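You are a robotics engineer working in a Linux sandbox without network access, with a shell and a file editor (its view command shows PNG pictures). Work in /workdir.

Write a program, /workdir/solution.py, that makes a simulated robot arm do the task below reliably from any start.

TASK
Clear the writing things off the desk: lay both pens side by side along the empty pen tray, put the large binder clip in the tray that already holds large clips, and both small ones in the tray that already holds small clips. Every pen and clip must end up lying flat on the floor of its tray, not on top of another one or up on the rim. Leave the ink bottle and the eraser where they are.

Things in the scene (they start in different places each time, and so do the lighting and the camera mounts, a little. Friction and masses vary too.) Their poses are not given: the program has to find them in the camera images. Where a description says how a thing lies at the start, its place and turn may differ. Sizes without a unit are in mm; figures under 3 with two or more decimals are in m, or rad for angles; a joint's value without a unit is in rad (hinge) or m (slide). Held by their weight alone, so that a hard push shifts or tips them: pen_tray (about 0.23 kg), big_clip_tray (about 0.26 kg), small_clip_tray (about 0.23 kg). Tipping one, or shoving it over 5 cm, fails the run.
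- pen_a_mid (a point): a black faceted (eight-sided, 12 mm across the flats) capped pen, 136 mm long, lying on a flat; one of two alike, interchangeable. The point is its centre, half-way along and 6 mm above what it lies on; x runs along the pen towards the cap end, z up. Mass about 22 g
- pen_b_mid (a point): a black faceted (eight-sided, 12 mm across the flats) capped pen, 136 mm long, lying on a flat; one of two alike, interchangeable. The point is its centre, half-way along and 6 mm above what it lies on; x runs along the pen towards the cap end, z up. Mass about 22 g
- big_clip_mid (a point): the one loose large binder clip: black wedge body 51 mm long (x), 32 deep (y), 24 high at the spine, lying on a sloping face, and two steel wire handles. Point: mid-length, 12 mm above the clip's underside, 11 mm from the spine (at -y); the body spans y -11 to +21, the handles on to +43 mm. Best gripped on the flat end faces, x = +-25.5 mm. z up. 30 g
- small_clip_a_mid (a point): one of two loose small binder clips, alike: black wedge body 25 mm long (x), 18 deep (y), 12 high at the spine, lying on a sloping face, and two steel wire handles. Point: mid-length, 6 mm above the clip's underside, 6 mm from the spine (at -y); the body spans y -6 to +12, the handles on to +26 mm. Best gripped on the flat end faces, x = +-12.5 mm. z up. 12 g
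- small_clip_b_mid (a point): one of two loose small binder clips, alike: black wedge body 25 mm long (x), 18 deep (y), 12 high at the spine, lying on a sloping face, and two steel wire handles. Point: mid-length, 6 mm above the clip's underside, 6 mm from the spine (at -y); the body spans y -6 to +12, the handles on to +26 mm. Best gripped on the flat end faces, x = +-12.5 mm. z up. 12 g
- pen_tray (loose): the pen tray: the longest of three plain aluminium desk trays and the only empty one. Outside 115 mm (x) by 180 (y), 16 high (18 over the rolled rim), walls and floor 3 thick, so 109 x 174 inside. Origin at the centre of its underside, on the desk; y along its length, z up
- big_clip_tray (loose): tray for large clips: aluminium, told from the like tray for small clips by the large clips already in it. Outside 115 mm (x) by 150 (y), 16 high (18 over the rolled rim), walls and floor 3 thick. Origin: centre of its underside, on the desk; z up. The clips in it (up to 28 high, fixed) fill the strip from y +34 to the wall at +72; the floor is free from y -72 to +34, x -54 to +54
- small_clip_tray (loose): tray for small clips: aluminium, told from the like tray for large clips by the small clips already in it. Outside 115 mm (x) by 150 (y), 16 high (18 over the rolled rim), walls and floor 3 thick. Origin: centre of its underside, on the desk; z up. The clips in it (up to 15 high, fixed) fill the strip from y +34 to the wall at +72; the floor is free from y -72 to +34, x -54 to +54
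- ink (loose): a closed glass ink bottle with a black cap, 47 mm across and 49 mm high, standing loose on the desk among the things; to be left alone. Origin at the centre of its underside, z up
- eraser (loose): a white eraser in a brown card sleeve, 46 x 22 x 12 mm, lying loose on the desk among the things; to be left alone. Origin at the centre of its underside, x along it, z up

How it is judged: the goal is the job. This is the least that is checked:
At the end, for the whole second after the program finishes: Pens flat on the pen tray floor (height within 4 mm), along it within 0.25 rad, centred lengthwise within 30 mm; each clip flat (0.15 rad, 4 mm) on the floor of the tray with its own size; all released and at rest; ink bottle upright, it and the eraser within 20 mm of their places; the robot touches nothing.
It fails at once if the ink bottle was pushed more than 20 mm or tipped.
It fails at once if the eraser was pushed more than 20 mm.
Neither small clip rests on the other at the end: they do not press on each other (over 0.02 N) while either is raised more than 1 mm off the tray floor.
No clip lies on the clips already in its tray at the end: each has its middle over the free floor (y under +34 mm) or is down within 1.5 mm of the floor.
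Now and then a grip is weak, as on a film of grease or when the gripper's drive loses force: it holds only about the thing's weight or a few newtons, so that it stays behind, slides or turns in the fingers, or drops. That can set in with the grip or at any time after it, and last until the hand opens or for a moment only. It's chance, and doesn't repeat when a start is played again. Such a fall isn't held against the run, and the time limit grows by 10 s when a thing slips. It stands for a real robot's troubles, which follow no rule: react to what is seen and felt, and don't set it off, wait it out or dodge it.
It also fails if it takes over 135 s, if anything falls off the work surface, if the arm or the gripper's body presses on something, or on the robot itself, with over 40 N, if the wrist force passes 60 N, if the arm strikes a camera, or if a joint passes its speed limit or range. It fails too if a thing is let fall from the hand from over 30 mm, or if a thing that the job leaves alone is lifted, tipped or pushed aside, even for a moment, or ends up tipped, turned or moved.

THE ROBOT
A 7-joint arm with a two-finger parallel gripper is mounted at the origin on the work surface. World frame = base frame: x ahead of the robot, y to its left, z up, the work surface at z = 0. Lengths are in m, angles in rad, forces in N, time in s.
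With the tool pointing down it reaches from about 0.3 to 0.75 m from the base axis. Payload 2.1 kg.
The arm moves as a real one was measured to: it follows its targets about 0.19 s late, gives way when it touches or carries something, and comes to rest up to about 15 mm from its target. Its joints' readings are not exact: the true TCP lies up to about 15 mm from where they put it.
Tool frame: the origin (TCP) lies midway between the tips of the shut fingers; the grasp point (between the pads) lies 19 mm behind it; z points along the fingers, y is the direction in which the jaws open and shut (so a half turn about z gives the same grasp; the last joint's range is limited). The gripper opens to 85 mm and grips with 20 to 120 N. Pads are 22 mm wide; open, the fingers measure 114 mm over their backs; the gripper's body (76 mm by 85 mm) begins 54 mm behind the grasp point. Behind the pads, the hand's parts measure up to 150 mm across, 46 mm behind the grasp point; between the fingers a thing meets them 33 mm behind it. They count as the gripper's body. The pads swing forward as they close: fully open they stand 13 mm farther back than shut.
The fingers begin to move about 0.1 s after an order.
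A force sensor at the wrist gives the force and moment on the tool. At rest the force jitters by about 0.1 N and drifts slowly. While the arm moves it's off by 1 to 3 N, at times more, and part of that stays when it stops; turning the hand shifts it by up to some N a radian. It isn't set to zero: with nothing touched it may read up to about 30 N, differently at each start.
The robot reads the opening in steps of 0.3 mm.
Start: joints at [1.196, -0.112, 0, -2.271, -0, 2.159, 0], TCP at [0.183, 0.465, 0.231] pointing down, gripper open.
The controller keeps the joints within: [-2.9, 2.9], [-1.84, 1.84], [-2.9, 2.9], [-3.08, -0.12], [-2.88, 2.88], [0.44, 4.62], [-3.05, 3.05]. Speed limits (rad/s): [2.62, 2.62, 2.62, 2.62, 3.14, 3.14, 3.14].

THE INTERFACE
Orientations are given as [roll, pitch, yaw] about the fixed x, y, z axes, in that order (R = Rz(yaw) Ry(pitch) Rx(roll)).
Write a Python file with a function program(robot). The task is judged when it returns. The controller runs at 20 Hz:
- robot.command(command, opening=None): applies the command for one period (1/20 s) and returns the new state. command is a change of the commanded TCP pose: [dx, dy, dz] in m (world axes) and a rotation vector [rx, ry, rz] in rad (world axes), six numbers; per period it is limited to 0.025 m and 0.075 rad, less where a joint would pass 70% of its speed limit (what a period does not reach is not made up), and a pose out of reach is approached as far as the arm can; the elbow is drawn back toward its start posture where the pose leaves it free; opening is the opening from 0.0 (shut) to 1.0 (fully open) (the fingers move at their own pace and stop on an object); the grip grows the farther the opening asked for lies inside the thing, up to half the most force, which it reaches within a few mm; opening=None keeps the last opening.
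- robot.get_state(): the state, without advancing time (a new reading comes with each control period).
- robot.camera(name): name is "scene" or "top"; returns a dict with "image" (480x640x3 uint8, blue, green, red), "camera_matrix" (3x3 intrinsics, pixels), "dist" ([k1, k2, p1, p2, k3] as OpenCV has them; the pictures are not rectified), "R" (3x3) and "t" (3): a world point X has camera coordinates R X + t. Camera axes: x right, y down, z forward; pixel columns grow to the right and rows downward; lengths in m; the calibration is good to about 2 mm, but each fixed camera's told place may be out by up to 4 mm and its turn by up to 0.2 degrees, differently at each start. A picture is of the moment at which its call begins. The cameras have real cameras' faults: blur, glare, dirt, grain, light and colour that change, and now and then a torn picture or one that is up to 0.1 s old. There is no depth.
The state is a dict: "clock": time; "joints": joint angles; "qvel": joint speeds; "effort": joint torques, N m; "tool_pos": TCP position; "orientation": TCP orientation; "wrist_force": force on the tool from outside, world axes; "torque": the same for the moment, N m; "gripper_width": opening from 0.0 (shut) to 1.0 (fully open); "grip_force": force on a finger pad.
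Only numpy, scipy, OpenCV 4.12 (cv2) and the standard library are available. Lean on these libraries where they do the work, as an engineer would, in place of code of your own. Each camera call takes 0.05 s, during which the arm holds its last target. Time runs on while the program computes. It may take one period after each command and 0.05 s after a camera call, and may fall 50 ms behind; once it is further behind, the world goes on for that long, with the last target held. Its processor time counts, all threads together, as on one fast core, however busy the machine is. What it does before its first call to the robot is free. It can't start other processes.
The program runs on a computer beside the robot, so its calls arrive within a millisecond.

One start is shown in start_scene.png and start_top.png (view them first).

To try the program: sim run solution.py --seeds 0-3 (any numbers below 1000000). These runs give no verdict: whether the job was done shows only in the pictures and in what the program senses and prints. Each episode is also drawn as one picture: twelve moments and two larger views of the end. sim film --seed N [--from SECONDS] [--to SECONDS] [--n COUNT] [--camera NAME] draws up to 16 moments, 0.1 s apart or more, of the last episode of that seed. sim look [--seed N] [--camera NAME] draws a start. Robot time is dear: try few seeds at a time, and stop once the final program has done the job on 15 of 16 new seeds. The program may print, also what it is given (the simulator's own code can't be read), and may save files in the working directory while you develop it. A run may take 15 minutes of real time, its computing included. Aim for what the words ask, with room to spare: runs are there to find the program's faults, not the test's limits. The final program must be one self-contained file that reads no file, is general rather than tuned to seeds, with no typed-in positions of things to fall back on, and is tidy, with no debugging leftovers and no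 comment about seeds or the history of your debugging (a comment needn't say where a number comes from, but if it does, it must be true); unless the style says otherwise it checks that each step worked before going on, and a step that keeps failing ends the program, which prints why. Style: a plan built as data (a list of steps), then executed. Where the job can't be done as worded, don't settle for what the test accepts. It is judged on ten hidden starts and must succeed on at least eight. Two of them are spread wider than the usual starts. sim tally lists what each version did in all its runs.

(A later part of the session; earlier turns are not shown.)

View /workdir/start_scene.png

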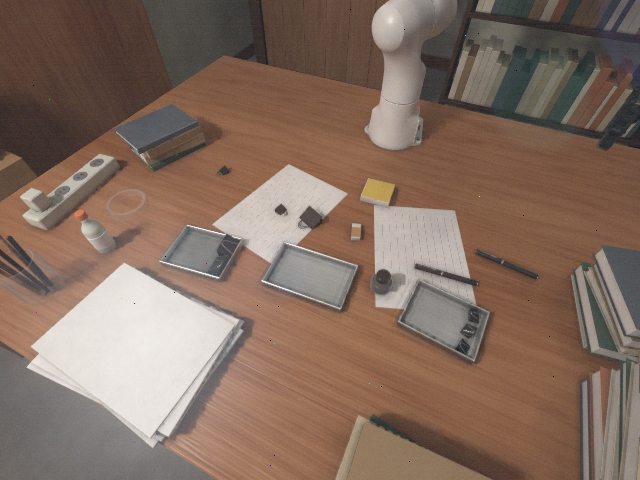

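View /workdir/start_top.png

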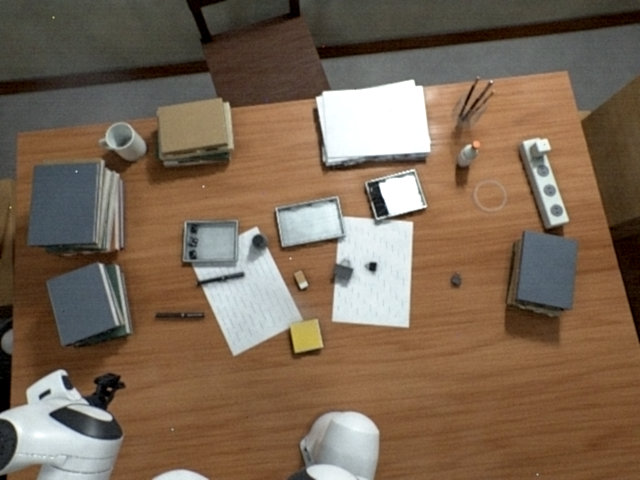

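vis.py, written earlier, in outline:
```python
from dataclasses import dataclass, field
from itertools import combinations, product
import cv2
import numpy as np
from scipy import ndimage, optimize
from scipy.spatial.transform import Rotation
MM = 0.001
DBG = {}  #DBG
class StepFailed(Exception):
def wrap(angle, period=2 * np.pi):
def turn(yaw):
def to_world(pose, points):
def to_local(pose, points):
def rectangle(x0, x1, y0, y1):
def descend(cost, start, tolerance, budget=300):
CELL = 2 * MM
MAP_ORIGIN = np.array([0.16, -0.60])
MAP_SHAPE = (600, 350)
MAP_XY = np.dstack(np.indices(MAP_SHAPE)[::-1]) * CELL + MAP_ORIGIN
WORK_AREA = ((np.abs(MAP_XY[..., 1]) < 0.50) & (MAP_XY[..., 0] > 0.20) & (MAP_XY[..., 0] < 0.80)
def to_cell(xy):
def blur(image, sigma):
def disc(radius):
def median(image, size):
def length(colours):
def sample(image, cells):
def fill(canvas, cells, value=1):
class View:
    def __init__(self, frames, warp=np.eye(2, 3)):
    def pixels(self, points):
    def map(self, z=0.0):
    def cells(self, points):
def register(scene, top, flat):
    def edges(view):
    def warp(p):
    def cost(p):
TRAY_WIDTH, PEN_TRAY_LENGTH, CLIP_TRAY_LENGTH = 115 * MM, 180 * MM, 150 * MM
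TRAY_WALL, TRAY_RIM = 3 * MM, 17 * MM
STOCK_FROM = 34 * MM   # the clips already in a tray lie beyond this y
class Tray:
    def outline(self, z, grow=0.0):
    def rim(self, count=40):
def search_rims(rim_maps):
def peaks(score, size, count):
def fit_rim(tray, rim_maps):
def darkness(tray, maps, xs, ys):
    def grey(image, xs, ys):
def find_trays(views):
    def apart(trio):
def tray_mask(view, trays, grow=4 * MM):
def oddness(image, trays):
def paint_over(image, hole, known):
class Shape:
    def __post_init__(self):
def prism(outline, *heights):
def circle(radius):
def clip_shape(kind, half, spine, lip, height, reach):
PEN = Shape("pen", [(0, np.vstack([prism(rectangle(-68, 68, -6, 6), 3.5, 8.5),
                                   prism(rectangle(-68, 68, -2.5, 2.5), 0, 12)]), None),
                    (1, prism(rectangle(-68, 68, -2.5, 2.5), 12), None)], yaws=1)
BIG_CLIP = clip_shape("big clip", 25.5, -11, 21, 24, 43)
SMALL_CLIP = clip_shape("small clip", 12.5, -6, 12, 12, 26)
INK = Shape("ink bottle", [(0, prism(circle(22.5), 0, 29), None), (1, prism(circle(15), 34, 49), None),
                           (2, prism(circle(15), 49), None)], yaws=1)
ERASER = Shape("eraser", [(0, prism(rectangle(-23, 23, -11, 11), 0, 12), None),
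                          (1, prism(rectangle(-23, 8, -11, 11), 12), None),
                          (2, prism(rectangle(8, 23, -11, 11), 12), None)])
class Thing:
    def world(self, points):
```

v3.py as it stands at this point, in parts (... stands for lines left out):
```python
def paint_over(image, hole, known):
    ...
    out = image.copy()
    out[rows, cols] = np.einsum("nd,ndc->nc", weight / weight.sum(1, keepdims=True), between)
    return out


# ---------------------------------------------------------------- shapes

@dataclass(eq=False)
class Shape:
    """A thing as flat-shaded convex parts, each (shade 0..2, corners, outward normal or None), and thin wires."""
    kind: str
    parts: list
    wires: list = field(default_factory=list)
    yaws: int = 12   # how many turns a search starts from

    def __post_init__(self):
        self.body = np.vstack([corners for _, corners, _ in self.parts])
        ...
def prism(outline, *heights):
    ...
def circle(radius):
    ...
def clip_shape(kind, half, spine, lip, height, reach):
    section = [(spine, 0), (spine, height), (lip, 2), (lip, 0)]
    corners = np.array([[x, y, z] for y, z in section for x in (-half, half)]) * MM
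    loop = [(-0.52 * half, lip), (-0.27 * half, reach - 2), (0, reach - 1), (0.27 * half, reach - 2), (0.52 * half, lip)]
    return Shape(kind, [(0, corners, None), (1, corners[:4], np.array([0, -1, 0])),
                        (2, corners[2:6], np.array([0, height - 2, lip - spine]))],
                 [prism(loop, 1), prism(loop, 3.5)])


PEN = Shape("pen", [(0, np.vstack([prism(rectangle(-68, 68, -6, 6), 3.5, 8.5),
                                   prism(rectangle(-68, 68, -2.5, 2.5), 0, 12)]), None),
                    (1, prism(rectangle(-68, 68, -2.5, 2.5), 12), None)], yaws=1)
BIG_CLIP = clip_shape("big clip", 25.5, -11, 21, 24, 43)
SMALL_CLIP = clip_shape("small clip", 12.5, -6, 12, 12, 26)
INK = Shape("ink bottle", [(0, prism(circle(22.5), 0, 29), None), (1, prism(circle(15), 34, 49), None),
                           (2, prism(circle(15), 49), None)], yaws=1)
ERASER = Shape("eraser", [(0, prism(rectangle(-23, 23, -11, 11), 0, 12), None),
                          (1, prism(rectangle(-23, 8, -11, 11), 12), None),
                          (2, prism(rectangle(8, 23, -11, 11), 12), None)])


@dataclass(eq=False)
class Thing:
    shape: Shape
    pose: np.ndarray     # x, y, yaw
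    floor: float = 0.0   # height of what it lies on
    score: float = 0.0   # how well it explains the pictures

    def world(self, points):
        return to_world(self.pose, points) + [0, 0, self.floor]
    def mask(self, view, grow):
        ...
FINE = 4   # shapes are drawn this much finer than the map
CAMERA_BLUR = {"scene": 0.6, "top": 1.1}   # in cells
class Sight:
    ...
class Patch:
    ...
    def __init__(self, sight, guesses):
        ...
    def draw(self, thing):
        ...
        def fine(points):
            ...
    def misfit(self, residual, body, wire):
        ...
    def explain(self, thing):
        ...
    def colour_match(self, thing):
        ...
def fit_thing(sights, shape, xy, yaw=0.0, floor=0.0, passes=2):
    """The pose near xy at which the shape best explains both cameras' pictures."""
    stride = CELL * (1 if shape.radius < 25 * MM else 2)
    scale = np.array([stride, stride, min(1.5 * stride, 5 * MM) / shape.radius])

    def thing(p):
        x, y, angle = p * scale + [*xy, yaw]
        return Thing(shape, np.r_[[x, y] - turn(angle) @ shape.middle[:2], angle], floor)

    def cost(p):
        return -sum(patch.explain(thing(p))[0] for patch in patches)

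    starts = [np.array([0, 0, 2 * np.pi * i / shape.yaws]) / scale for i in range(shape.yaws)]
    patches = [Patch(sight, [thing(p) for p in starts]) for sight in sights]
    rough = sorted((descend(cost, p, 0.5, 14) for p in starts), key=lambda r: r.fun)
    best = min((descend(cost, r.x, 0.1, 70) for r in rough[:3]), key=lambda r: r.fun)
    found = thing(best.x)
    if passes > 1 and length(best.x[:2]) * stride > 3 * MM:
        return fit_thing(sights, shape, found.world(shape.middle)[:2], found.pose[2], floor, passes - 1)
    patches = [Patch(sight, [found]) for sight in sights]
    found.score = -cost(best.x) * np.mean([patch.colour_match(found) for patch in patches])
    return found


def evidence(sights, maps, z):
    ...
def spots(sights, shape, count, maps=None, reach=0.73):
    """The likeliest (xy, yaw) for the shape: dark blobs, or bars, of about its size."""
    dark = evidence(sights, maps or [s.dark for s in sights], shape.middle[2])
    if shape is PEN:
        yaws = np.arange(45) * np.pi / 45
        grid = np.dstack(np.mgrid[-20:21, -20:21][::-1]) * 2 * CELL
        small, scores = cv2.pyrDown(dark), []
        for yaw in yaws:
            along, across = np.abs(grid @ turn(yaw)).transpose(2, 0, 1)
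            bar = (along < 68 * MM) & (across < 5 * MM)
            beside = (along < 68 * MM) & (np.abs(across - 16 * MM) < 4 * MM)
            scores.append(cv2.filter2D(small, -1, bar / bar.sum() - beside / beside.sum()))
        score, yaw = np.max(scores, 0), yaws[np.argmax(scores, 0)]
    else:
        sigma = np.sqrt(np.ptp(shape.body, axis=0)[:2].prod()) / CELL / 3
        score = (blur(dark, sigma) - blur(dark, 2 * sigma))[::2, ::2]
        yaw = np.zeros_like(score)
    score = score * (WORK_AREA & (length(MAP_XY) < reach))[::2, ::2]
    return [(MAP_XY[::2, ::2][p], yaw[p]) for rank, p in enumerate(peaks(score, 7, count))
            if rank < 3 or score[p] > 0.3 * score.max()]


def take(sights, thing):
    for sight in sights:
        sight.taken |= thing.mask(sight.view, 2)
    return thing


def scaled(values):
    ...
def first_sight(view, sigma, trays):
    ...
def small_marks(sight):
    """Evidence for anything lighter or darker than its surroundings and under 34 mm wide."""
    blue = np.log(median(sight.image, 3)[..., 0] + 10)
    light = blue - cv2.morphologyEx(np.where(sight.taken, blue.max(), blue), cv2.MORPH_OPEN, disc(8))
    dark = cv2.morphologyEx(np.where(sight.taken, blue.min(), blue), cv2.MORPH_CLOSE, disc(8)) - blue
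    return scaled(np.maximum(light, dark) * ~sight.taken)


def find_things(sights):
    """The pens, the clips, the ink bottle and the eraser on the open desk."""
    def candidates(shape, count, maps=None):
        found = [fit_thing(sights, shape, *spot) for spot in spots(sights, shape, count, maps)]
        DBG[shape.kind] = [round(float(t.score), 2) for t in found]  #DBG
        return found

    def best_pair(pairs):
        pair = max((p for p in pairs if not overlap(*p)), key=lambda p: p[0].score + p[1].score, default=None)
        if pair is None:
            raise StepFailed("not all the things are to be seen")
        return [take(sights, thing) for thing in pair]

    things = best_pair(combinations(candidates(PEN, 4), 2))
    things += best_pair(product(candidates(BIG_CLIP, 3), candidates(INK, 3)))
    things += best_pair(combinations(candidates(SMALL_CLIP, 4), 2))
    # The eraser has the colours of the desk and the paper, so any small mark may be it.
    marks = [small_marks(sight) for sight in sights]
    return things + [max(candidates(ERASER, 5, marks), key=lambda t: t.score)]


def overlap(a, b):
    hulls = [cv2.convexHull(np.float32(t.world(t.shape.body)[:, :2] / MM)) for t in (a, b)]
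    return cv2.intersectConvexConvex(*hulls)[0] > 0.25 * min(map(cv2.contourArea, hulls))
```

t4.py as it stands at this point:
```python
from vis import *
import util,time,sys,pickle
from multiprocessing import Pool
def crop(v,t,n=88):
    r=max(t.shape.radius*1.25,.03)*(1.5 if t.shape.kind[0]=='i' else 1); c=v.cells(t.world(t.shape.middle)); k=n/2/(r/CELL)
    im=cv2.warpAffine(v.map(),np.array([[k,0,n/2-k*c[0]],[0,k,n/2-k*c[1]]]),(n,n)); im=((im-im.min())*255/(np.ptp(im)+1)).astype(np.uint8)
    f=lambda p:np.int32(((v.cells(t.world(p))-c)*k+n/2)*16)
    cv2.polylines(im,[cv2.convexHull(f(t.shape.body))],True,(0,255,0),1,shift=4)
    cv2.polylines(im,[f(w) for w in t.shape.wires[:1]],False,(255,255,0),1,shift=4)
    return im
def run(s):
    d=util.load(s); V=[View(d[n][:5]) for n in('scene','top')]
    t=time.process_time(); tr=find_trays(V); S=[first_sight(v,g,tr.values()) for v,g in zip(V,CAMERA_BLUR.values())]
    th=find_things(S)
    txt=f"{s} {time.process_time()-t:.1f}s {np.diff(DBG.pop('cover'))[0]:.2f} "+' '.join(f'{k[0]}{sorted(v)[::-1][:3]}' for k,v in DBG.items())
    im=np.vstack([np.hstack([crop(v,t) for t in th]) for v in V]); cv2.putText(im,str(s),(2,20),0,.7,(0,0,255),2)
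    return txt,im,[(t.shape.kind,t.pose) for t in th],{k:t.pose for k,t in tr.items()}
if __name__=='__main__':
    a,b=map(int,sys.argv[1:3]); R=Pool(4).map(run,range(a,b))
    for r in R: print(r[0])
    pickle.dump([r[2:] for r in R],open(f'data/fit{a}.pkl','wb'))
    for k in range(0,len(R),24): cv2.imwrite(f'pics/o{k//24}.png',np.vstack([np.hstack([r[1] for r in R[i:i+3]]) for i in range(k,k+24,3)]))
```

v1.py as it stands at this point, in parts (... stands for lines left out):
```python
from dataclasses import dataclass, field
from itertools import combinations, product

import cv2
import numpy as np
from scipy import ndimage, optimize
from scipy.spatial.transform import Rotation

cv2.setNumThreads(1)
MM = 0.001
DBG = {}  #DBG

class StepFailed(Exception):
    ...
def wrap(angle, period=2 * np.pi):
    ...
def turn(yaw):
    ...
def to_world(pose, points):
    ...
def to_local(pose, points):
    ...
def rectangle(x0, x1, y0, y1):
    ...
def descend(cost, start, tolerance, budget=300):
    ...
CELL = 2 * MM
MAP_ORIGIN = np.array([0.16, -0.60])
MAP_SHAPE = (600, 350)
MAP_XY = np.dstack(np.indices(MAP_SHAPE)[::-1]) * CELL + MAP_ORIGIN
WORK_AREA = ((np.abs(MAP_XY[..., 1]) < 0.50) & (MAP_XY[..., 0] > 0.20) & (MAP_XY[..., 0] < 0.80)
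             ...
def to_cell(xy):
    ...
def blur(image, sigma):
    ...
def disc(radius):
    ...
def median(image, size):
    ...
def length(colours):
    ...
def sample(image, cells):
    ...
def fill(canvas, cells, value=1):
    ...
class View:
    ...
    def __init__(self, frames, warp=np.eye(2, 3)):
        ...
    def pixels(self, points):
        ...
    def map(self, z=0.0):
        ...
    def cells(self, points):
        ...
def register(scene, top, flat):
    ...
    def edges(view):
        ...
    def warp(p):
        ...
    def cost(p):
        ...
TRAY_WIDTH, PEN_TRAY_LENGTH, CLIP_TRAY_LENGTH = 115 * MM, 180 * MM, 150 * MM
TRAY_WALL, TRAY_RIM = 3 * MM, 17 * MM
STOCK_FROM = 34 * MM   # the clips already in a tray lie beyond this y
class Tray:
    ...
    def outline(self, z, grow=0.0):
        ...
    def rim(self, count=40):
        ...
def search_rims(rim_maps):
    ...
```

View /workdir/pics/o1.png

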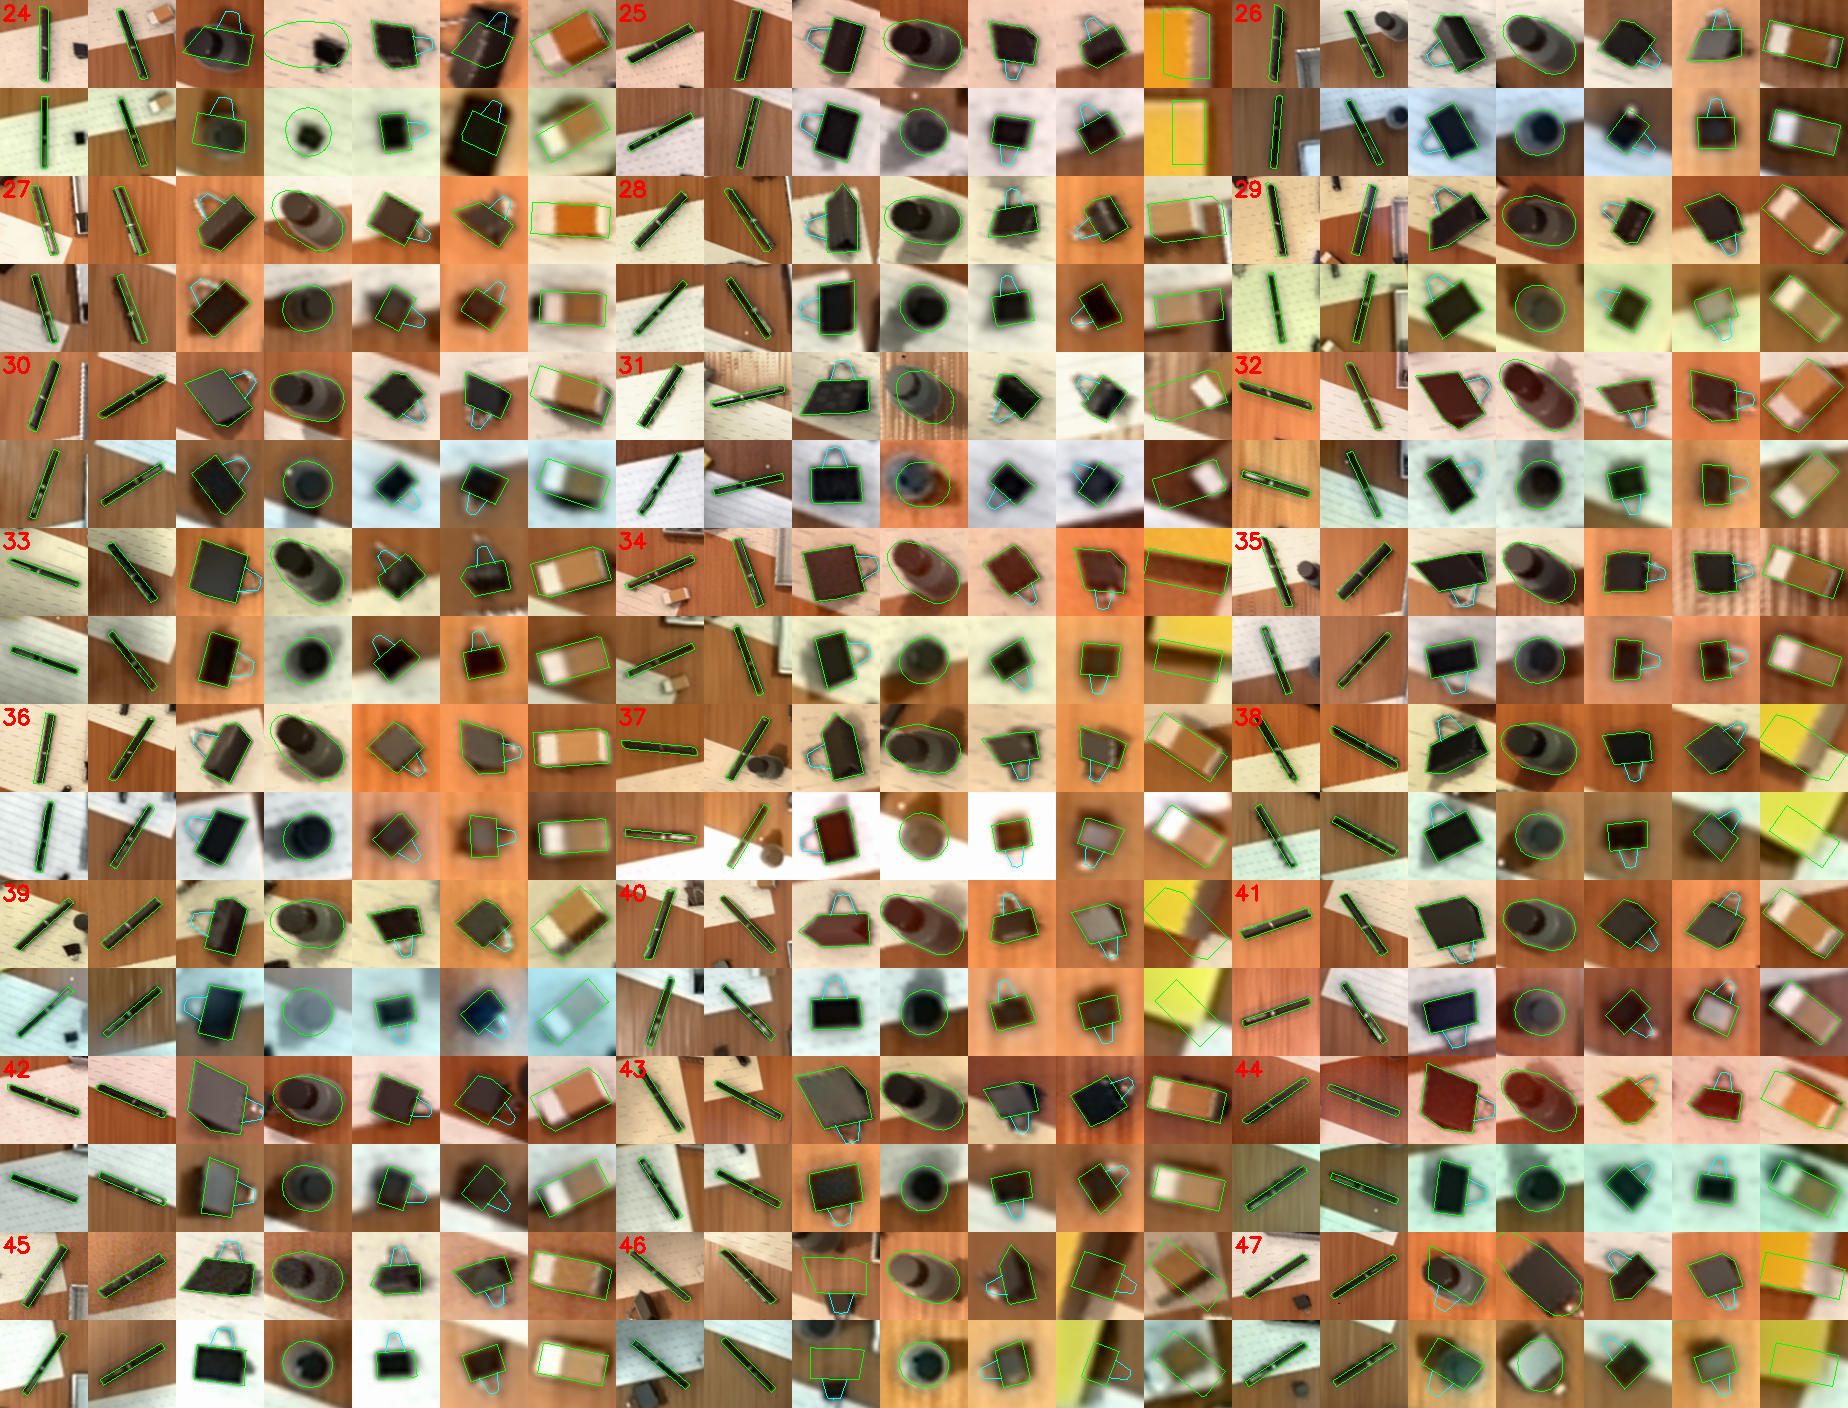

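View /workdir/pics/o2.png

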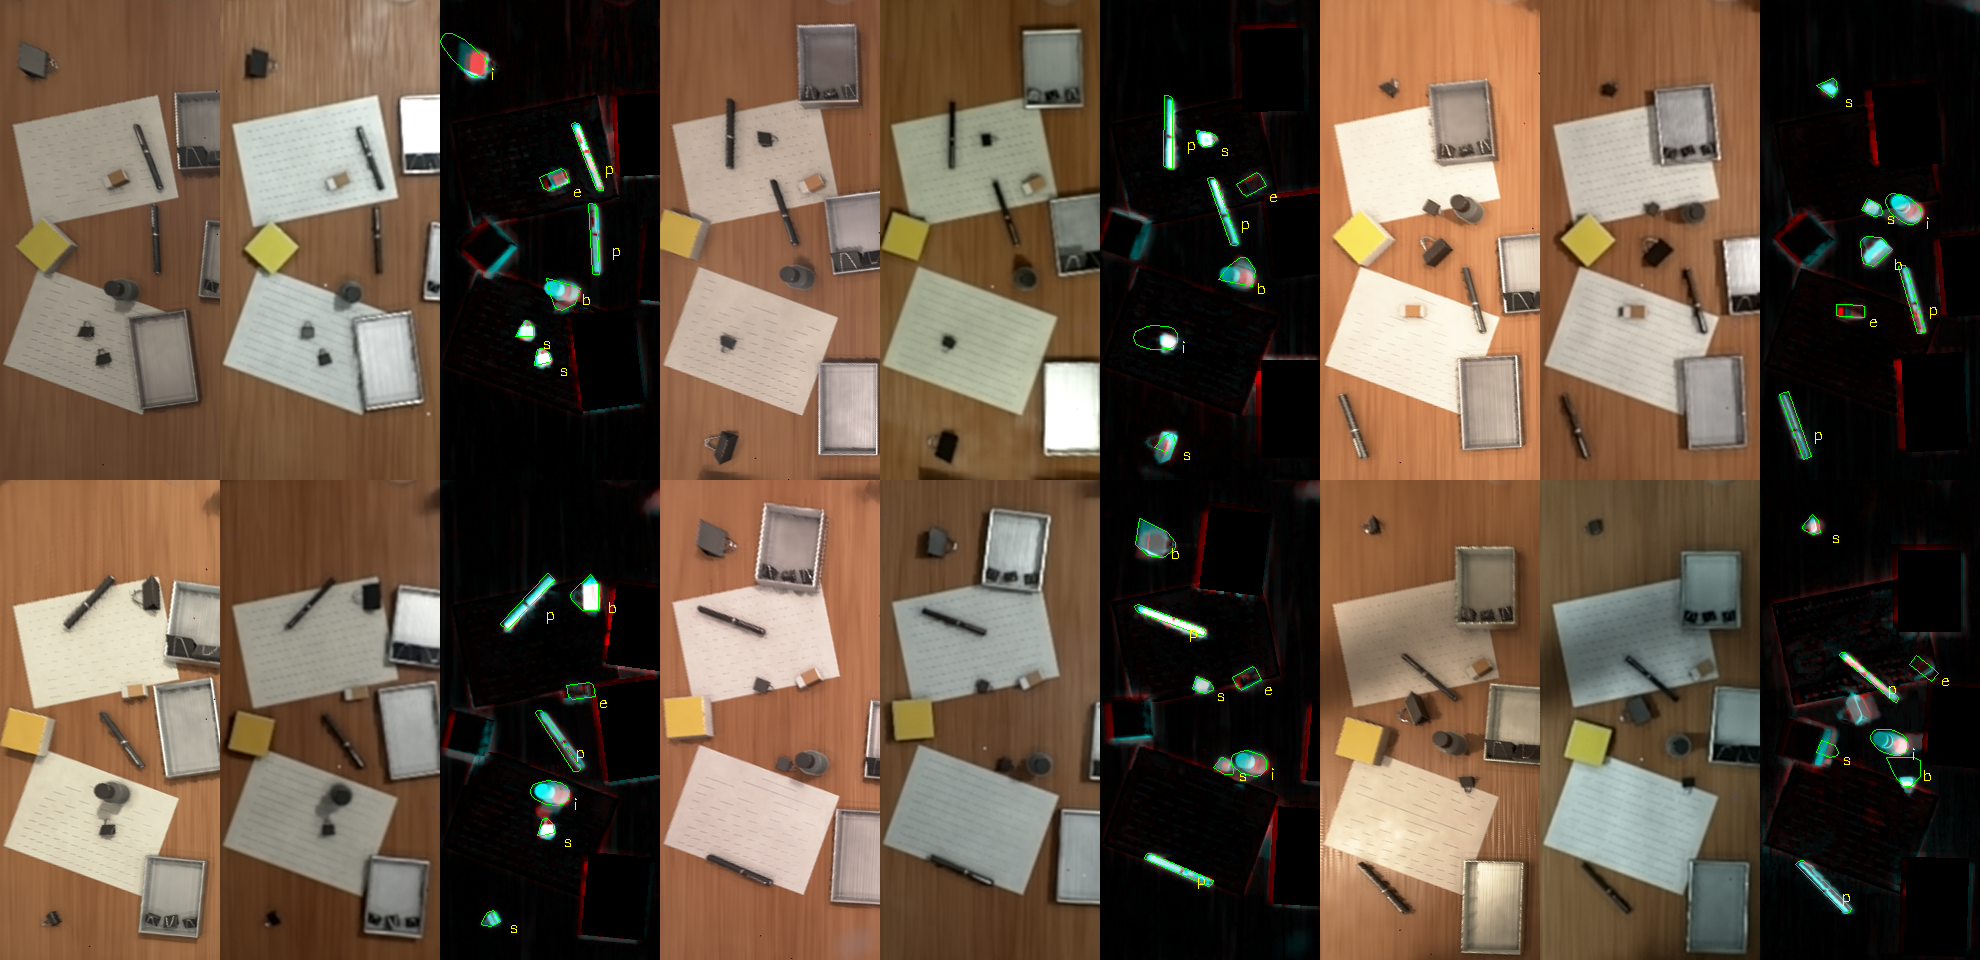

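```bash
cd /workdir; python3 - <<'E'
s=open('v3.py').read()
s=s.replace('''        score = (blur(dark, sigma)''','''        if shape in (BIG_CLIP, INK):
            dark = dark.clip(0.1, 0.4)   # size counts for more than contrast
        score = (blur(dark, sigma)''')
s=s.replace('''(1, prism(rectangle(-68, 68, -2.5, 2.5), 12), None)], yaws=1)''','''(1, prism(rectangle(-68, 68, -2.5, 2.5), 12), None),
                    *[(2, np.array([[x, side * y, z] for x in (-68, 68) for y, z in ((2.5, 12), (6, 8.5))]) * MM,
                       np.array([0, side, 0])) for side in (-1, 1)]], yaws=1)''')
s=s.replace('''

@dataclass(eq=False)
class Thing''','''NOTE_PAD_HEIGHT = 20


@dataclass(eq=False)
class Thing''',1)
s=s.replace('''def find_things''','''def find_note_pad(sights):
    """The yellow block of notes, as a list of one obstacle or none."""
    yellow = blur(evidence(sights, [s.image[..., 1] - s.image[..., 0] for s in sights], NOTE_PAD_HEIGHT * MM), 1)
    broad = blur(yellow, 8) * WORK_AREA
    peak = np.unravel_index(broad.argmax(), MAP_SHAPE)
    labels, _ = ndimage.label(yellow > (broad[peak] + np.percentile(yellow[WORK_AREA], 85)) / 2)
    centre, (w, h), angle = cv2.minAreaRect(np.float32(MAP_XY[labels == labels[peak]] / MM))
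    if not (50 < w < 110 and 50 < h < 110):
        return []
    shape = Shape("note pad", [(0, prism(rectangle(-w / 2, w / 2, -h / 2, h / 2), 0, NOTE_PAD_HEIGHT), None)])
    return [take(sights, Thing(shape, np.r_[np.multiply(centre, MM), np.radians(angle)]), 4)]


def find_things''')
s=s.replace("def take(sights, thing):","def take(sights, thing, grow=2):").replace("thing.mask(sight.view, 2)","thing.mask(sight.view, grow)")
s=s.replace("    things = best_pair(combinations(candidates(PEN","    things = find_note_pad(sights)\n    things += best_pair(combinations(candidates(PEN")
s=s.replace("candidates(BIG_CLIP, 3), candidates(INK, 3)","candidates(BIG_CLIP, 3), candidates(INK, 4)").replace("ERASER, 5","ERASER, 4")
s=s.replace("peaks(score, 7, count)","peaks(score, 7 if shape in (PEN, SMALL_CLIP) else 11, count)")
s=s.replace("12), None)])\nNOTE","12), None)], yaws=10)\nNOTE")
open('v3.py','w').write(s)
s=open('t4.py').read()
s=s.replace("for t in th]) for v","for t in th[-7:]]) for v").replace('txt=f"{s} ','txt=f"{s} n{len(th)} ')
open('t4.py','w').write(s)
E
cat v1.py v2.py v3.py > vis.py; OMP_NUM_THREADS=1 python3 t4.py 0 48 2>&1 | tail -60
cat > t6.py <<'E'
from vis import *
import pickle
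F=pickle.load(open('data/fit0.pkl','rb')); L=[]
for s,(th,tr) in enumerate(F):
    for k,p in th:
        if k in('pen','big clip','small clip'):
            for k2,q in th:
                if k2 in('ink bottle','eraser'):
                    l=to_local(p,q[:2])*1e3
                    if k=='pen': l=l[::-1]
                    if abs(l[1])<55 and abs(l[0])<(95 if k2[0]=='i' else 70): L.append((k2,k,s,l.round().tolist()))
for l in sorted(L): print(l)
P=np.array([p for th,_ in F for k,p in th if k in('pen','big clip','small clip')]);print(P.min(0),P.max(0),length(P[:,:2]).min(),length(P[:,:2]).max())
P=np.array([p for _,tr in F for p in tr.values()]);print(P.min(0),P.max(0),length(P[:,:2]).max())
E
python3 t6.py
```

```text
0 n8 6.6s 1.03 p[0.8, 0.49, 0.3] b[0.76, 0.69, 0.1] i[1.13, 0.22, -0.08] s[1.14, 1.03, 0.28] e[2.18, 0.48, 0.03]
1 n8 5.8s 0.77 p[1.33, 1.26, -0.04] b[1.86, 0.21, 0.19] i[0.76, 0.75, 0.67] s[1.56, 0.64, 0.34] e[2.69, 0.38, 0.03]
2 n8 6.2s 0.97 p[0.45, 0.37, 0.27] b[1.56, 0.42, 0.01] i[0.62, 0.48, -0.02] s[1.8, 1.02, 0.4] e[2.2, 0.28, 0.2]
3 n8 5.6s 0.72 p[0.94, 0.55, 0.0] b[1.24, 0.83, 0.0] i[1.09, 0.24, 0.04] s[0.93, 0.75, 0.13] e[1.62, 0.07, 0.01]
4 n8 6.3s 1.35 p[0.82, 0.42, -0.0] b[1.21, 0.43, 0.0] i[0.68, 0.16, 0.02] s[2.37, 1.28, 0.04] e[1.63, 0.01, 0.01]
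5 n8 6.1s 1.13 p[1.3, 0.38, -0.04] b[2.45, 0.5, 0.01] i[0.57, 0.37, 0.01] s[1.62, 1.56, 0.25] e[1.2, 0.12, 0.11]
6 n8 6.2s 1.54 p[0.69, 0.6, -0.0] b[2.39, 0.31, 0.0] i[0.76, 0.47, -0.0] s[2.16, 1.52, 0.05] e[2.15, 0.18, 0.04]
7 n8 6.2s 1.00 p[0.55, 0.42, 0.08] b[2.14, 0.8, -0.0] i[1.13, 0.68, -0.04] s[2.0, 1.38, 0.15] e[1.92, 0.04, 0.04]
8 n8 6.0s 0.82 p[0.84, 0.2, 0.01] b[0.82, 0.8, 0.01] i[0.9, 0.23, 0.01] s[1.89, 0.39, 0.16] e[0.08, 0.03, 0.01]
9 n8 6.3s 1.20 p[1.23, 0.43, -0.0] b[2.35, 0.3, 0.0] i[0.57, 0.27, 0.04] s[1.0, 0.94, 0.22] e[2.8, 0.05, 0.02]
10 n8 5.6s 1.55 p[0.58, 0.56, 0.19] b[3.13, 0.58, -0.24] i[0.81, 0.65, 0.16] s[2.27, 0.61, 0.0] e[2.21, 0.39, 0.03]
11 n8 5.4s 0.61 p[0.37, 0.33, -0.0] b[3.14, 0.64, 0.0] i[0.71, 0.48, 0.03] s[1.85, 0.54, 0.04] e[0.94, 0.9, 0.02]
12 n8 5.6s 0.88 p[1.17, 0.68, -0.0] b[1.24, 0.71, -0.19] i[1.1, 0.19, 0.16] s[1.54, 0.83, 0.6] e[1.12, 0.52, 0.12]
13 n8 5.2s 1.50 p[1.14, 0.71, -0.02] b[0.9, 0.72, 0.0] i[1.45, 0.41, 0.02] s[1.2, 1.02, 0.54] e[2.63, 0.18, 0.11]
14 n8 5.8s 0.77 p[1.52, 0.54, -0.07] b[2.12, 0.39, 0.01] i[0.58, 0.55, -0.01] s[1.67, 0.99, 0.21] e[2.6, 0.04, 0.03]
15 n8 5.4s 0.85 p[0.96, 0.22, -0.01] b[0.99, 0.44, -0.2] i[0.57, 0.44, 0.2] s[2.31, 1.69, 0.52] e[1.9, 0.04, 0.04]
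16 n8 6.1s 0.74 p[1.3, 1.25, 1.21] b[1.63, 0.68, 0.0] i[0.92, 0.34, 0.09] s[1.03, 0.89, 0.44] e[1.93, 1.79, 0.13]
17 n8 5.9s 0.49 p[1.21, 0.75, -0.01] b[1.06, 0.78, 0.1] i[1.18, 0.09, -0.0] s[1.41, 1.4, 0.35] e[1.5, 0.04, 0.03]
18 n8 5.4s 0.84 p[1.01, 0.57, 0.08] b[1.14, 0.06, 0.01] i[0.43, 0.3, -0.07] s[1.6, 0.68, 0.17] e[2.41, 0.28, 0.09]
19 n8 6.1s 0.96 p[0.76, 0.63, -0.01] b[2.09, 0.77, -0.25] i[1.32, 0.19, 0.08] s[2.1, 1.79, 0.0] e[1.61, 0.02, 0.01]
20 n8 6.3s 1.07 p[0.56, 0.37, -0.01] b[1.23, 0.53, 0.14] i[0.33, 0.28, 0.1] s[1.4, 0.34, 0.32] e[0.43, 0.19, 0.01]
21 n8 5.1s 1.26 p[1.25, 1.17, 0.03] b[2.99, 0.94, 0.01] i[1.02, 0.67, 0.09] s[1.98, 0.99, 0.17] e[1.47, 1.42, 0.04]
22 n8 6.3s 1.51 p[0.82, 0.75, 0.21] b[1.54, 0.33, 0.0] i[0.48, 0.23, 0.02] s[1.05, 0.99, 0.29] e[0.98, 0.34, 0.18]
23 n8 5.1s 1.64 p[0.94, 0.48, -0.01] b[1.46, 0.65, -0.19] i[1.03, 0.28, 0.09] s[1.99, 0.63, 0.01] e[1.91, 0.04, 0.01]
24 n8 5.7s 0.80 p[1.25, 0.74, -0.01] b[1.21, 0.44, 0.01] i[0.47, 0.26, 0.11] s[2.35, 1.68, 0.17] e[1.28, 0.19, 0.03]
25 n8 5.5s 0.92 p[1.35, 0.54, -0.02] b[2.74, 0.65, 0.07] i[0.81, 0.43, 0.08] s[2.31, 1.73, 0.16] e[1.37, 0.25, 0.04]
26 n8 6.3s 0.58 p[0.58, 0.44, 0.04] b[1.95, 0.18, 0.0] i[0.64, 0.58, 0.1] s[1.35, 1.32, 0.72] e[2.83, 0.33, 0.03]
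27 n8 6.0s 1.15 p[0.25, 0.08, -0.0] b[1.23, 0.68, -0.06] i[0.62, 0.27, 0.06] s[0.92, 0.8, 0.33] e[1.64, 0.03, 0.03]
28 n8 5.9s 0.86 p[1.29, 0.12, 0.02] b[2.25, 0.78, 0.07] i[1.25, 0.43, 0.07] s[1.57, 0.84, 0.14] e[0.36, 0.08, 0.03]
29 n8 5.4s 1.08 p[1.22, 0.35, 0.01] b[2.16, 0.51, 0.0] i[0.47, 0.35, 0.01] s[2.25, 0.83, 0.01] e[2.2, 0.04, 0.02]
30 n8 6.0s 0.43 p[0.77, 0.5, 0.16] b[1.12, 0.35, 0.07] i[0.61, 0.51, 0.1] s[2.26, 1.55, 0.26] e[1.52, 0.41, 0.01]
31 n8 5.7s 0.36 p[1.03, 0.67, 0.28] b[2.38, 0.56, -0.0] i[0.47, 0.43, 0.07] s[2.32, 1.14, 0.12] e[1.36, 0.03, 0.03]
32 n8 5.5s 0.66 p[0.76, 0.52, 0.04] b[2.21, 0.89, 0.01] i[1.69, 0.33, 0.04] s[1.45, 1.17, 0.28] e[2.65, 0.18, 0.09]
33 n8 6.0s 1.19 p[1.63, 0.28, -0.06] b[1.53, 0.72, 0.01] i[1.67, 0.39, 0.02] s[1.1, 0.82, 0.07] e[2.84, 0.14, 0.08]
34 n8 6.6s 0.89 p[0.51, 0.51, -0.01] b[2.0, 0.61, 0.01] i[0.9, 0.79, 0.06] s[1.51, 1.14, 0.27] e[0.24, 0.13, 0.11]
35 n8 5.2s 1.25 p[0.77, 0.73, 0.03] b[2.8, 0.66, -0.14] i[0.98, 0.3, 0.03] s[1.71, 1.31, 0.4] e[2.21, 0.32, 0.01]
36 n8 5.9s 1.32 p[1.16, 0.5, 0.02] b[2.4, 1.08, -0.08] i[1.42, 0.34, 0.17] s[1.1, 0.91, 0.05] e[2.67, 0.11, 0.04]
37 n8 5.8s 0.88 p[0.49, 0.44, -0.0] b[1.98, 0.35, 0.01] i[0.83, 0.38, 0.07] s[1.62, 0.58, 0.05] e[1.38, 0.2, 0.15]
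38 n8 6.4s 0.58 p[0.6, 0.57, 0.1] b[2.13, 0.47, -0.01] i[0.65, 0.52, -0.01] s[1.47, 0.74, 0.31] e[0.21, 0.09, 0.04]
39 n8 5.6s 1.57 p[1.02, 0.6, -0.0] b[1.99, 0.65, 0.0] i[0.6, 0.27, 0.09] s[2.49, 0.95, 0.01] e[0.95, 0.45, 0.22]
40 n8 6.1s 1.22 p[0.47, 0.46, -0.0] b[2.36, 0.34, 0.0] i[0.68, 0.29, 0.13] s[1.11, 0.56, 0.26] e[0.27, 0.21, 0.08]
41 n8 5.9s 1.64 p[1.0, 0.74, 0.46] b[2.6, 0.56, 0.0] i[0.72, 0.65, 0.1] s[1.31, 1.02, 0.0] e[2.63, 0.35, 0.04]
42 n8 6.1s 1.32 p[1.37, 0.68, 0.03] b[0.53, 0.2, 0.18] i[0.4, 0.17, 0.12] s[1.52, 0.47, 0.01] e[1.51, 0.47, 0.02]
43 n8 6.0s 1.38 p[1.2, 0.91, -0.01] b[1.3, 0.48, 0.01] i[1.26, 0.5, 0.0] s[0.84, 0.83, 0.2] e[2.25, 0.1, 0.04]
44 n8 5.9s 0.92 p[0.44, 0.3, 0.09] b[1.74, 0.51, -0.16] i[0.78, 0.57, 0.07] s[1.91, 1.74, 0.5] e[1.36, 0.32, 0.03]
45 n8 5.9s 1.20 p[0.63, 0.33, 0.1] b[2.67, 0.12, 0.01] i[0.51, 0.46, -0.0] s[2.31, 1.05, 0.97] e[1.93, 0.2, 0.03]
46 n8 5.6s 1.19 p[1.22, 0.55, 0.0] b[0.46, 0.42, 0.0] i[0.67, 0.08, 0.07] s[1.51, 0.9, 0.16] e[0.69, 0.03, 0.03]
47 n8 5.9s 1.16 p[1.04, 0.52, 0.29] b[0.76, 0.75, 0.01] i[0.91, 0.33, 0.03] s[2.04, 1.2, 0.22] e[2.39, 0.32, 0.04]
('eraser', 'pen', 8, [62.0, -19.0])
('eraser', 'pen', 19, [-55.0, -36.0])
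('eraser', 'pen', 22, [-56.0, 39.0])
('eraser', 'small clip', 4, [48.0, -0.0])
('eraser', 'small clip', 5, [49.0, 43.0])
('eraser', 'small clip', 9, [67.0, 43.0])
('eraser', 'small clip', 11, [56.0, 27.0])
('eraser', 'small clip', 17, [1.0, -52.0])
('eraser', 'small clip', 20, [-3.0, 2.0])
('eraser', 'small clip', 26, [48.0, 52.0])
('ink bottle', 'big clip', 32, [89.0, -3.0])
('ink bottle', 'big clip', 38, [-71.0, 52.0])
('ink bottle', 'big clip', 46, [94.0, -38.0])
('ink bottle', 'pen', 2, [69.0, 27.0])
('ink bottle', 'pen', 12, [-69.0, 38.0])
('ink bottle', 'pen', 19, [-71.0, 27.0])
('ink bottle', 'pen', 21, [-67.0, 54.0])
('ink bottle', 'pen', 26, [-69.0, 5.0])
('ink bottle', 'pen', 35, [-77.0, 44.0])
('ink bottle', 'pen', 37, [-56.0, 5.0])
('ink bottle', 'small clip', 0, [-48.0, -53.0])
('ink bottle', 'small clip', 5, [-73.0, -34.0])
('ink bottle', 'small clip', 19, [-83.0, -50.0])
('ink bottle', 'small clip', 30, [75.0, 34.0])
('ink bottle', 'small clip', 38, [-87.0, -51.0])
('ink bottle', 'small clip', 39, [-76.0, 34.0])
('ink bottle', 'small clip', 39, [55.0, -34.0])
('ink bottle', 'small clip', 42, [37.0, 52.0])
[ 0.27015388 -0.42127675 -0.73427004] [ 0.57877711  0.42200501 12.64893281] 0.42310981982947427 0.6214215592170419
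[ 0.471625   -0.383125   -0.15578293] [0.71925    0.405875   0.14214969] 0.7206798548072507
```

```bash
cd /workdir; python3 - <<'E'
s=open('v3.py').read()
a=s.index('    things += best_pair(combinations(candidates(SMALL'); b=s.index('def overlap')
s=s[:a]+'''    small = sorted(candidates(SMALL_CLIP, 4), key=lambda t: t.score)
    things.append(take(sights, small.pop()))
    # The eraser has the colours of the desk and the paper, so any small mark may be it.
    erasers = candidates(ERASER, 6, [small_marks(sight) for sight in sights])
    return things + best_pair(product([t for t in small if not overlap(t, things[-1])], erasers))


'''+s[b:]
s=s.replace("    return scaled(np.maximum(light, dark) * ~sight.taken)","""    across = cv2.erode(np.abs(blue - np.log(median(sight.image[..., 0], 27) + 10)), disc(1))
    return scaled((np.maximum(light, dark) + across) * ~sight.taken)""")
s=s.replace("np.r_[[x, y] - turn(angle) @ shape.middle[:2], angle]","np.r_[[x, y] - turn(angle) @ shape.middle[:2], wrap(angle)]")
s=s.replace("    if passes > 1 and length","    if passes > 1 and best.fun < -0.15 and length")
open('v3.py','w').write(s)
E
cat > v4.py <<'E'


# ---------------------------------------------------------------- the hand

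FULL_GAP = 85 * MM
# One side of the hand as boxes, in mm: half width, inner and outer face from the pad's face, bottom and top from the tip.
FINGER_BOXES = [(11, 0, 8, 0, 38), (7, 8, 14.5, 2, 38), (19.5, 0, 15, 38, 60), (13.5, 15, 32, 44, 60)]


def pad_setback(gap):
    """How far the finger tips stand behind the TCP: they swing on 57.5 mm links."""
    return 57.3 * MM - np.sqrt((57.5 * MM) ** 2 - (gap / 2 - 5.7 * MM) ** 2)


def finger_shape(gap, attitude, boxes):
    """The fingers about the TCP, in world axes."""
    parts = []
    for i, (half, inner, outer, bottom, top) in enumerate(boxes):
        for side in (-1, 1):
            box = prism(rectangle(-half, half, inner, outer), bottom, top) + [0, gap / 2, pad_setback(gap)]
            parts.append((min(i, 2), attitude.apply(box * [1, side, -1]), None))
    return Shape("fingers", parts)


def sight_fingers(view, backdrop, tcp, attitude, gap):
    """Where the scene camera has the TCP, given its height, or None if the fingers cannot be made out."""
    def hand(shape, shift):
        return Thing(shape, np.r_[tcp[:2] + np.multiply(shift, CELL), 0], tcp[2])

    tips, whole = (finger_shape(gap, attitude, boxes) for boxes in (FINGER_BOXES[:2], FINGER_BOXES))
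    image = view.map()
    near = hand(tips, (0, 0)).mask(view, 22) & ~hand(whole, (0, 0)).mask(view, 7)
    above = Shape("hand", [(0, attitude.apply(prism(rectangle(-22, 22, -75, 75), -75, -130)), None)])
    hidden = hand(above, (0, 0)).mask(view, 0)
    near &= ~hidden
    if not near.any():
        return None
    gain = np.median((image[near] + 1) / (backdrop[near] + 1), axis=0)
    sight = Sight(view, image, CAMERA_BLUR["scene"], np.zeros(MAP_SHAPE), hidden, background=backdrop * gain)
    patch = Patch(sight, [hand(tips, shift) for shift in product((-6, 6), repeat=2)])
    shift = max(product(np.arange(-10.0, 11, 2), repeat=2), key=lambda s: patch.explain(hand(whole, s))[0])
    patch = Patch(sight, [hand(tips, shift)])
    best = descend(lambda s: -patch.explain(hand(whole, s))[0], np.array(shift), 0.1, 40)
    DBG.setdefault("hand", []).append((view, hand(whole, best.x), -best.fun))  #DBG
    return np.r_[hand(whole, best.x).pose[:2], tcp[2]] if -best.fun > 0.4 else None


class Calibration:
    """Kalman filter for where the TCP really is: seven joint offsets, and the scene camera's shift and scale."""
    LINKS = [(0, 0.333, 0), (0, 0, -1), (0, 0.316, 1), (0.0825, 0, 1),
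             (-0.0825, 0.384, -1), (0, 0, 1), (0.088, 0, 1)]   # modified DH: a, d, twist in quarter turns

    def __init__(self):
        self.mean = np.zeros(11)
        self.cov = np.diag([0.007] * 7 + [4 * MM, 4 * MM, 2 * MM, 0.005]) ** 2

    def jacobian(self, state):
        origin, axes, columns = np.zeros(3), np.eye(3), []
        for (a, d, twist), angle in zip(self.LINKS, state["joints"]):
            origin = origin + a * axes[:, 0]
            axes = axes @ Rotation.from_euler("XZ", [twist * np.pi / 2, angle]).as_matrix()
            origin = origin + d * axes[:, 2]
            columns.append(np.cross(axes[:, 2], state["tool_pos"] - origin))
        return np.column_stack([*columns, np.eye(3), state["tool_pos"] * [1, 1, 0]])

    def offset(self, state):
        return self.jacobian(state) @ self.mean

    def observe(self, state, directions, point, noise):
        """Learn that, along these directions, the TCP is at point. Refuses what is too far off to be true."""
        h = directions @ self.jacobian(state)
        surprise = directions @ (point - state["tool_pos"]) - h @ self.mean
        inverse = np.linalg.inv(h @ self.cov @ h.T + noise ** 2 * np.eye(len(h)))
        print("   obs", state["tool_pos"].round(2), (surprise * 1e3).round(1), (self.offset(state) * 1e3).round(1), round(surprise @ inverse @ surprise, 1), len(h) > 1 and round(DBG["hand"][-1][2], 2))  #DBG
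        if surprise @ inverse @ surprise > 20:
            return False
        gain = self.cov @ h.T @ inverse
        self.mean += gain @ surprise
        self.cov -= gain @ h @ self.cov
        return True


# ---------------------------------------------------------------- the arm

PERIOD = 0.05
LAG = 4                        # periods by which the arm follows its target
SPEED, TURN_SPEED = 0.42, 1.25   # peaks, m/s and rad/s
TOUCH_FORCE, CRASH_FORCE = 3.0, 22.0


def pointing_down(yaw):
    return Rotation.from_euler("xyz", [np.pi, 0, yaw])


class Arm:
    """Moves the true TCP through poses (x, y, z, yaw), trimming out the sag and friction of the joints."""

    def __init__(self, robot):
        self.robot, self.state = robot, robot.get_state()
        self.calibration = Calibration()
        self.goal = np.r_[self.state["tool_pos"], self.state["orientation"][2]]
        self.home = self.goal.copy()
        self.sent = self.state["tool_pos"], self.attitude
        self.wanted = deque([self.sent] * (LAG + 1), LAG + 1)
        self.trim = np.zeros(6)
        self.gap_order = FULL_GAP
        self.held_width = None

    @property
    def attitude(self):
        return Rotation.from_euler("xyz", self.state["orientation"])

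    @property
    def tcp(self):
        return self.state["tool_pos"] + self.calibration.offset(self.state)

    @property
    def gap(self):
        return self.state["gripper_width"] * FULL_GAP

    @property
    def force(self):
        return self.state["wrist_force"]

    def step(self, goal):
        """One control period."""
        self.goal = np.array(goal, float)
        position, attitude = self.goal[:3] - self.calibration.offset(self.state), pointing_down(self.goal[3])
        due, due_attitude = self.wanted[1]
        moved = np.abs(position - self.wanted[0][0])
        if length(moved[:2]) < 12 * MM and (attitude * due_attitude.inv()).magnitude() < 0.05:
            error = np.r_[due - self.state["tool_pos"], (due_attitude * self.attitude.inv()).as_rotvec()]
            error[2] *= moved[2] < 0.5 * MM
            self.trim = np.clip(self.trim + 0.15 * error, [-0.03] * 3 + [-0.15] * 3, [0.03] * 3 + [0.15] * 3)
        self.wanted.append((position, attitude))
        shift = position + self.trim[:3] - self.sent[0]
        twist = (Rotation.from_rotvec(self.trim[3:]) * attitude * self.sent[1].inv()).as_rotvec()
        shift, twist = shift / max(1, length(shift) / 0.024), twist / max(1, length(twist) / 0.072)
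        self.sent = self.sent[0] + shift, Rotation.from_rotvec(twist) * self.sent[1]
        self.state = self.robot.command(np.r_[shift, twist], self.gap_order / FULL_GAP)
        DBG.setdefault("log", []).append(np.r_[self.state["clock"], self.goal, self.tcp, self.force, self.gap, self.state["grip_force"], (attitude * self.attitude.inv()).as_rotvec()])  #DBG
        if self.held_width and self.gap < 0.45 * self.held_width:
            self.held_width = None
            raise StepFailed("it slipped out of the fingers")

    def hold(self, seconds):
        for _ in range(round(seconds / PERIOD)):
            self.step(self.goal)

    def settle(self, tolerance, patience=1.0):
        for _ in range(round(patience / PERIOD)):
            before = self.state["tool_pos"]
            self.step(self.goal)
            if length(self.tcp - self.goal[:3]) < tolerance and length(self.state["tool_pos"] - before) < 0.4 * MM:
                return

    def follow(self, path, speed=SPEED, limit=CRASH_FORCE):
        """Ease along a row of poses. Backs up and fails if the wrist force changes by more than the limit."""
        distance = length(np.diff(path[:, :3], axis=0)).sum()
        seconds = max(1.5 * distance / speed, 1.5 * np.ptp(path[:, 3]) / TURN_SPEED, 2.0 * np.sqrt(distance), 0.15)
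        u = np.linspace(0, 1, int(seconds / PERIOD) + 2)[1:]
        free = self.force
        for goal in interpolate.make_interp_spline(np.linspace(0, 1, len(path)), path, k=1)(u * u * (3 - 2 * u)):
            self.step(goal)
            if length(self.force - free) > limit:
                self.step(np.r_[self.tcp + [0, 0, 5 * MM], self.goal[3]])
                raise StepFailed("the hand ran into something")

    def move(self, goal, speed=SPEED, limit=CRASH_FORCE):
        self.follow(np.array([self.goal, goal]), speed, limit)

    def rise(self, z, speed=0.2):
        if z > self.goal[2]:
            self.move([*self.goal[:2], z, self.goal[3]], speed)

    def touch_down(self, expected, margin):
        """Go down to margin above the expected height, then creep until something is felt. Returns the TCP's height."""
        x, y, z, yaw = self.goal
        if z > expected + margin:
            self.move([x, y, expected + margin, yaw], 0.09, limit=7.0)
        forces = deque([self.force[2]] * 3, 12)
        while self.force[2] - np.median(forces) < TOUCH_FORCE:
            if self.goal[2] < expected - margin - 12 * MM:
                raise StepFailed("nothing was felt where the surface should be")
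            if self.tcp[2] - self.goal[2] > 14 * MM and len(forces) > 9:
                break   # held up, with a force that built too slowly to notice
            forces.append(self.force[2])
            self.step(self.goal - [0, 0, 0.9 * MM, 0])
        return self.tcp[2]

    def set_gap(self, gap):
        """Order an opening and wait until the fingers stop."""
        self.gap_order = gap
        self.hold(0.2)
        for _ in range(30):
            before = self.gap
            self.hold(0.1)
            if abs(self.gap - before) < 0.4 * MM:
                return


def arc(start, end, bulge=0.0):
    """Poses from start to end round the base, swinging out by bulge on the way."""
    u = np.linspace(0, 1, 30)
    path = np.linspace(start, end, len(u))
    ends = path[[0, -1], :2]
    radius = np.linspace(*length(ends), len(u)) + bulge * np.sin(np.pi * u)
    bearing = np.linspace(*np.arctan2(ends[:, 1], ends[:, 0]), len(u))
    path[:, 0], path[:, 1] = radius * np.cos(bearing), radius * np.sin(bearing)
    return path
E
sed -i 's/^from dataclasses/from collections import deque\n&/; s/import ndimage, optimize/import interpolate, ndimage, optimize/' v1.py
cat v1.py v2.py v3.py v4.py > exp2.py; cat >> exp2.py <<'E'
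def handpic(name):
    T=[]
    for v,t,sc in DBG['hand']:
        c=v.cells(t.world(np.array([0,0,.025]))); k=4;n=300
        im=cv2.warpAffine(v.map(),np.array([[k,0,n/2-k*c[0]],[0,k,n/2-k*c[1]]]),(n,n)).astype(np.uint8)
        for _,p,_ in t.shape.parts: cv2.polylines(im,[cv2.convexHull(np.int32(((v.cells(t.world(p))-c)*k+n/2)*16))],True,(0,255,0),1,shift=4)
        T.append(im)
    T+=[T[0]*0]*(-len(T)%4); cv2.imwrite(name,np.vstack([np.hstack(T[i:i+4]) for i in range(0,len(T),4)]))
def program(robot):
    arm=Arm(robot); back=View([robot.camera('scene') for _ in range(3)]).map(); g=.04; arm.gap_order=g
    for x,y,yaw in [(.42,.08,0),(.33,.38,1.9),(.62,.42,0),(.40,-.12,-1.4),(.40,-.12,1.3),(.29,-.30,-.5),(.62,-.28,.6),(.42,.08,2)]:
        arm.follow(arc(arm.goal,[x,y,.075,yaw])); arm.settle(.003)
        v=View([robot.camera('scene') for _ in range(3)]); arm.step(arm.goal)
        p=sight_fingers(v,back,arm.tcp,arm.attitude,arm.gap)
        if p is not None:
            r=p-v.centre; arm.calibration.observe(arm.state,np.c_[np.eye(2),-r[:2]/r[2]],p,1.5*MM)
        else: print('nosight',DBG['hand'][-1][2])
        arm.touch_down(-pad_setback(g),.018 if len(DBG['hand'])==1 else .008)
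        arm.calibration.observe(arm.state,np.eye(3)[2:],np.array([0,0,-pad_setback(g)]),.7*MM)
        arm.move([x,y,.003-pad_setback(g),yaw]); arm.settle(.001); arm.rise(.075)
    handpic('pics/hand.png'); np.save('data/log.npy',DBG['log'])
E
sim run exp2.py --seeds 1
cat > plog.py <<'E'
import numpy as np,sys
np.set_printoptions(precision=1,suppress=True,linewidth=200)
L=np.load(sys.argv[1]);a,b,k=map(float,sys.argv[2:5])
for l in L[(L[:,0]>a)&(L[:,0]<b)][::int(k)]: print(f'{l[0]:.2f} gz {l[3]*1e3:.1f} z {l[7]*1e3:.1f}',(l[5:7]-l[1:3])*1e3,l[8:11]-L[0,8:11],f'{l[11]*1e3:.1f} {l[12]:.0f}',l[13:]*1e3)
E
python3 plog.py data/log.npy 8 20 2
```

View /workdir/pics/hand.png

```text
seed 1: stopped at 3.78 s: the program stopped with an error, or used up its computing time (3.78 s, 0.08 s of it while the program computed)
  peaks (forces smoothed over 0.04 s; joint_speed as a share of its limit): {'wrist_N': 20.76, 'joint_speed': 0.2}
  printed:
    Traceback (most recent call last):
      File "/workdir/exp2.py", line 804, in program
        arm.touch_down(-pad_setback(g),.018 if len(DBG['hand'])==1 else .008)
        ~~~~~~~~~~~~~~^^^^^^^^^^^^^^^^^^^^^^^^^^^^^^^^^^^^^^^^^^^^^^^^^^^^^^^
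      File "/workdir/exp2.py", line 756, in touch_down
        self.move([x, y, expected + margin, yaw], 0.09, limit=7.0)
        ~~~~~~~~~^^^^^^^^^^^^^^^^^^^^^^^^^^^^^^^^^^^^^^^^^^^^^^^^^
      File "/workdir/exp2.py", line 746, in move
        self.follow(np.array([self.goal, goal]), speed, limit)
        ~~~~~~~~~~~^^^^^^^^^^^^^^^^^^^^^^^^^^^^^^^^^^^^^^^^^^^
      File "/workdir/exp2.py", line 743, in follow
        raise StepFailed("the hand ran into something")
    program.StepFailed: the hand ran into something
       obs [0.42 0.08 0.08] [-7.3  1.2] [0. 0. 0.] 1.6 1.04
seed 1 drawn, picture: /workdir/pics/film_50_1.png
1 run
Traceback (most recent call last):
  File "/workdir/plog.py", line 3, in <module>
    L=np.load(sys.argv[1]);a,b,k=map(float,sys.argv[2:5])
FileNotFoundError: [Errno 2] No such file or directory: 'data/log.npy'
```

```text
The path /workdir/pics/hand.png does not exist. Please provide a valid path.
```

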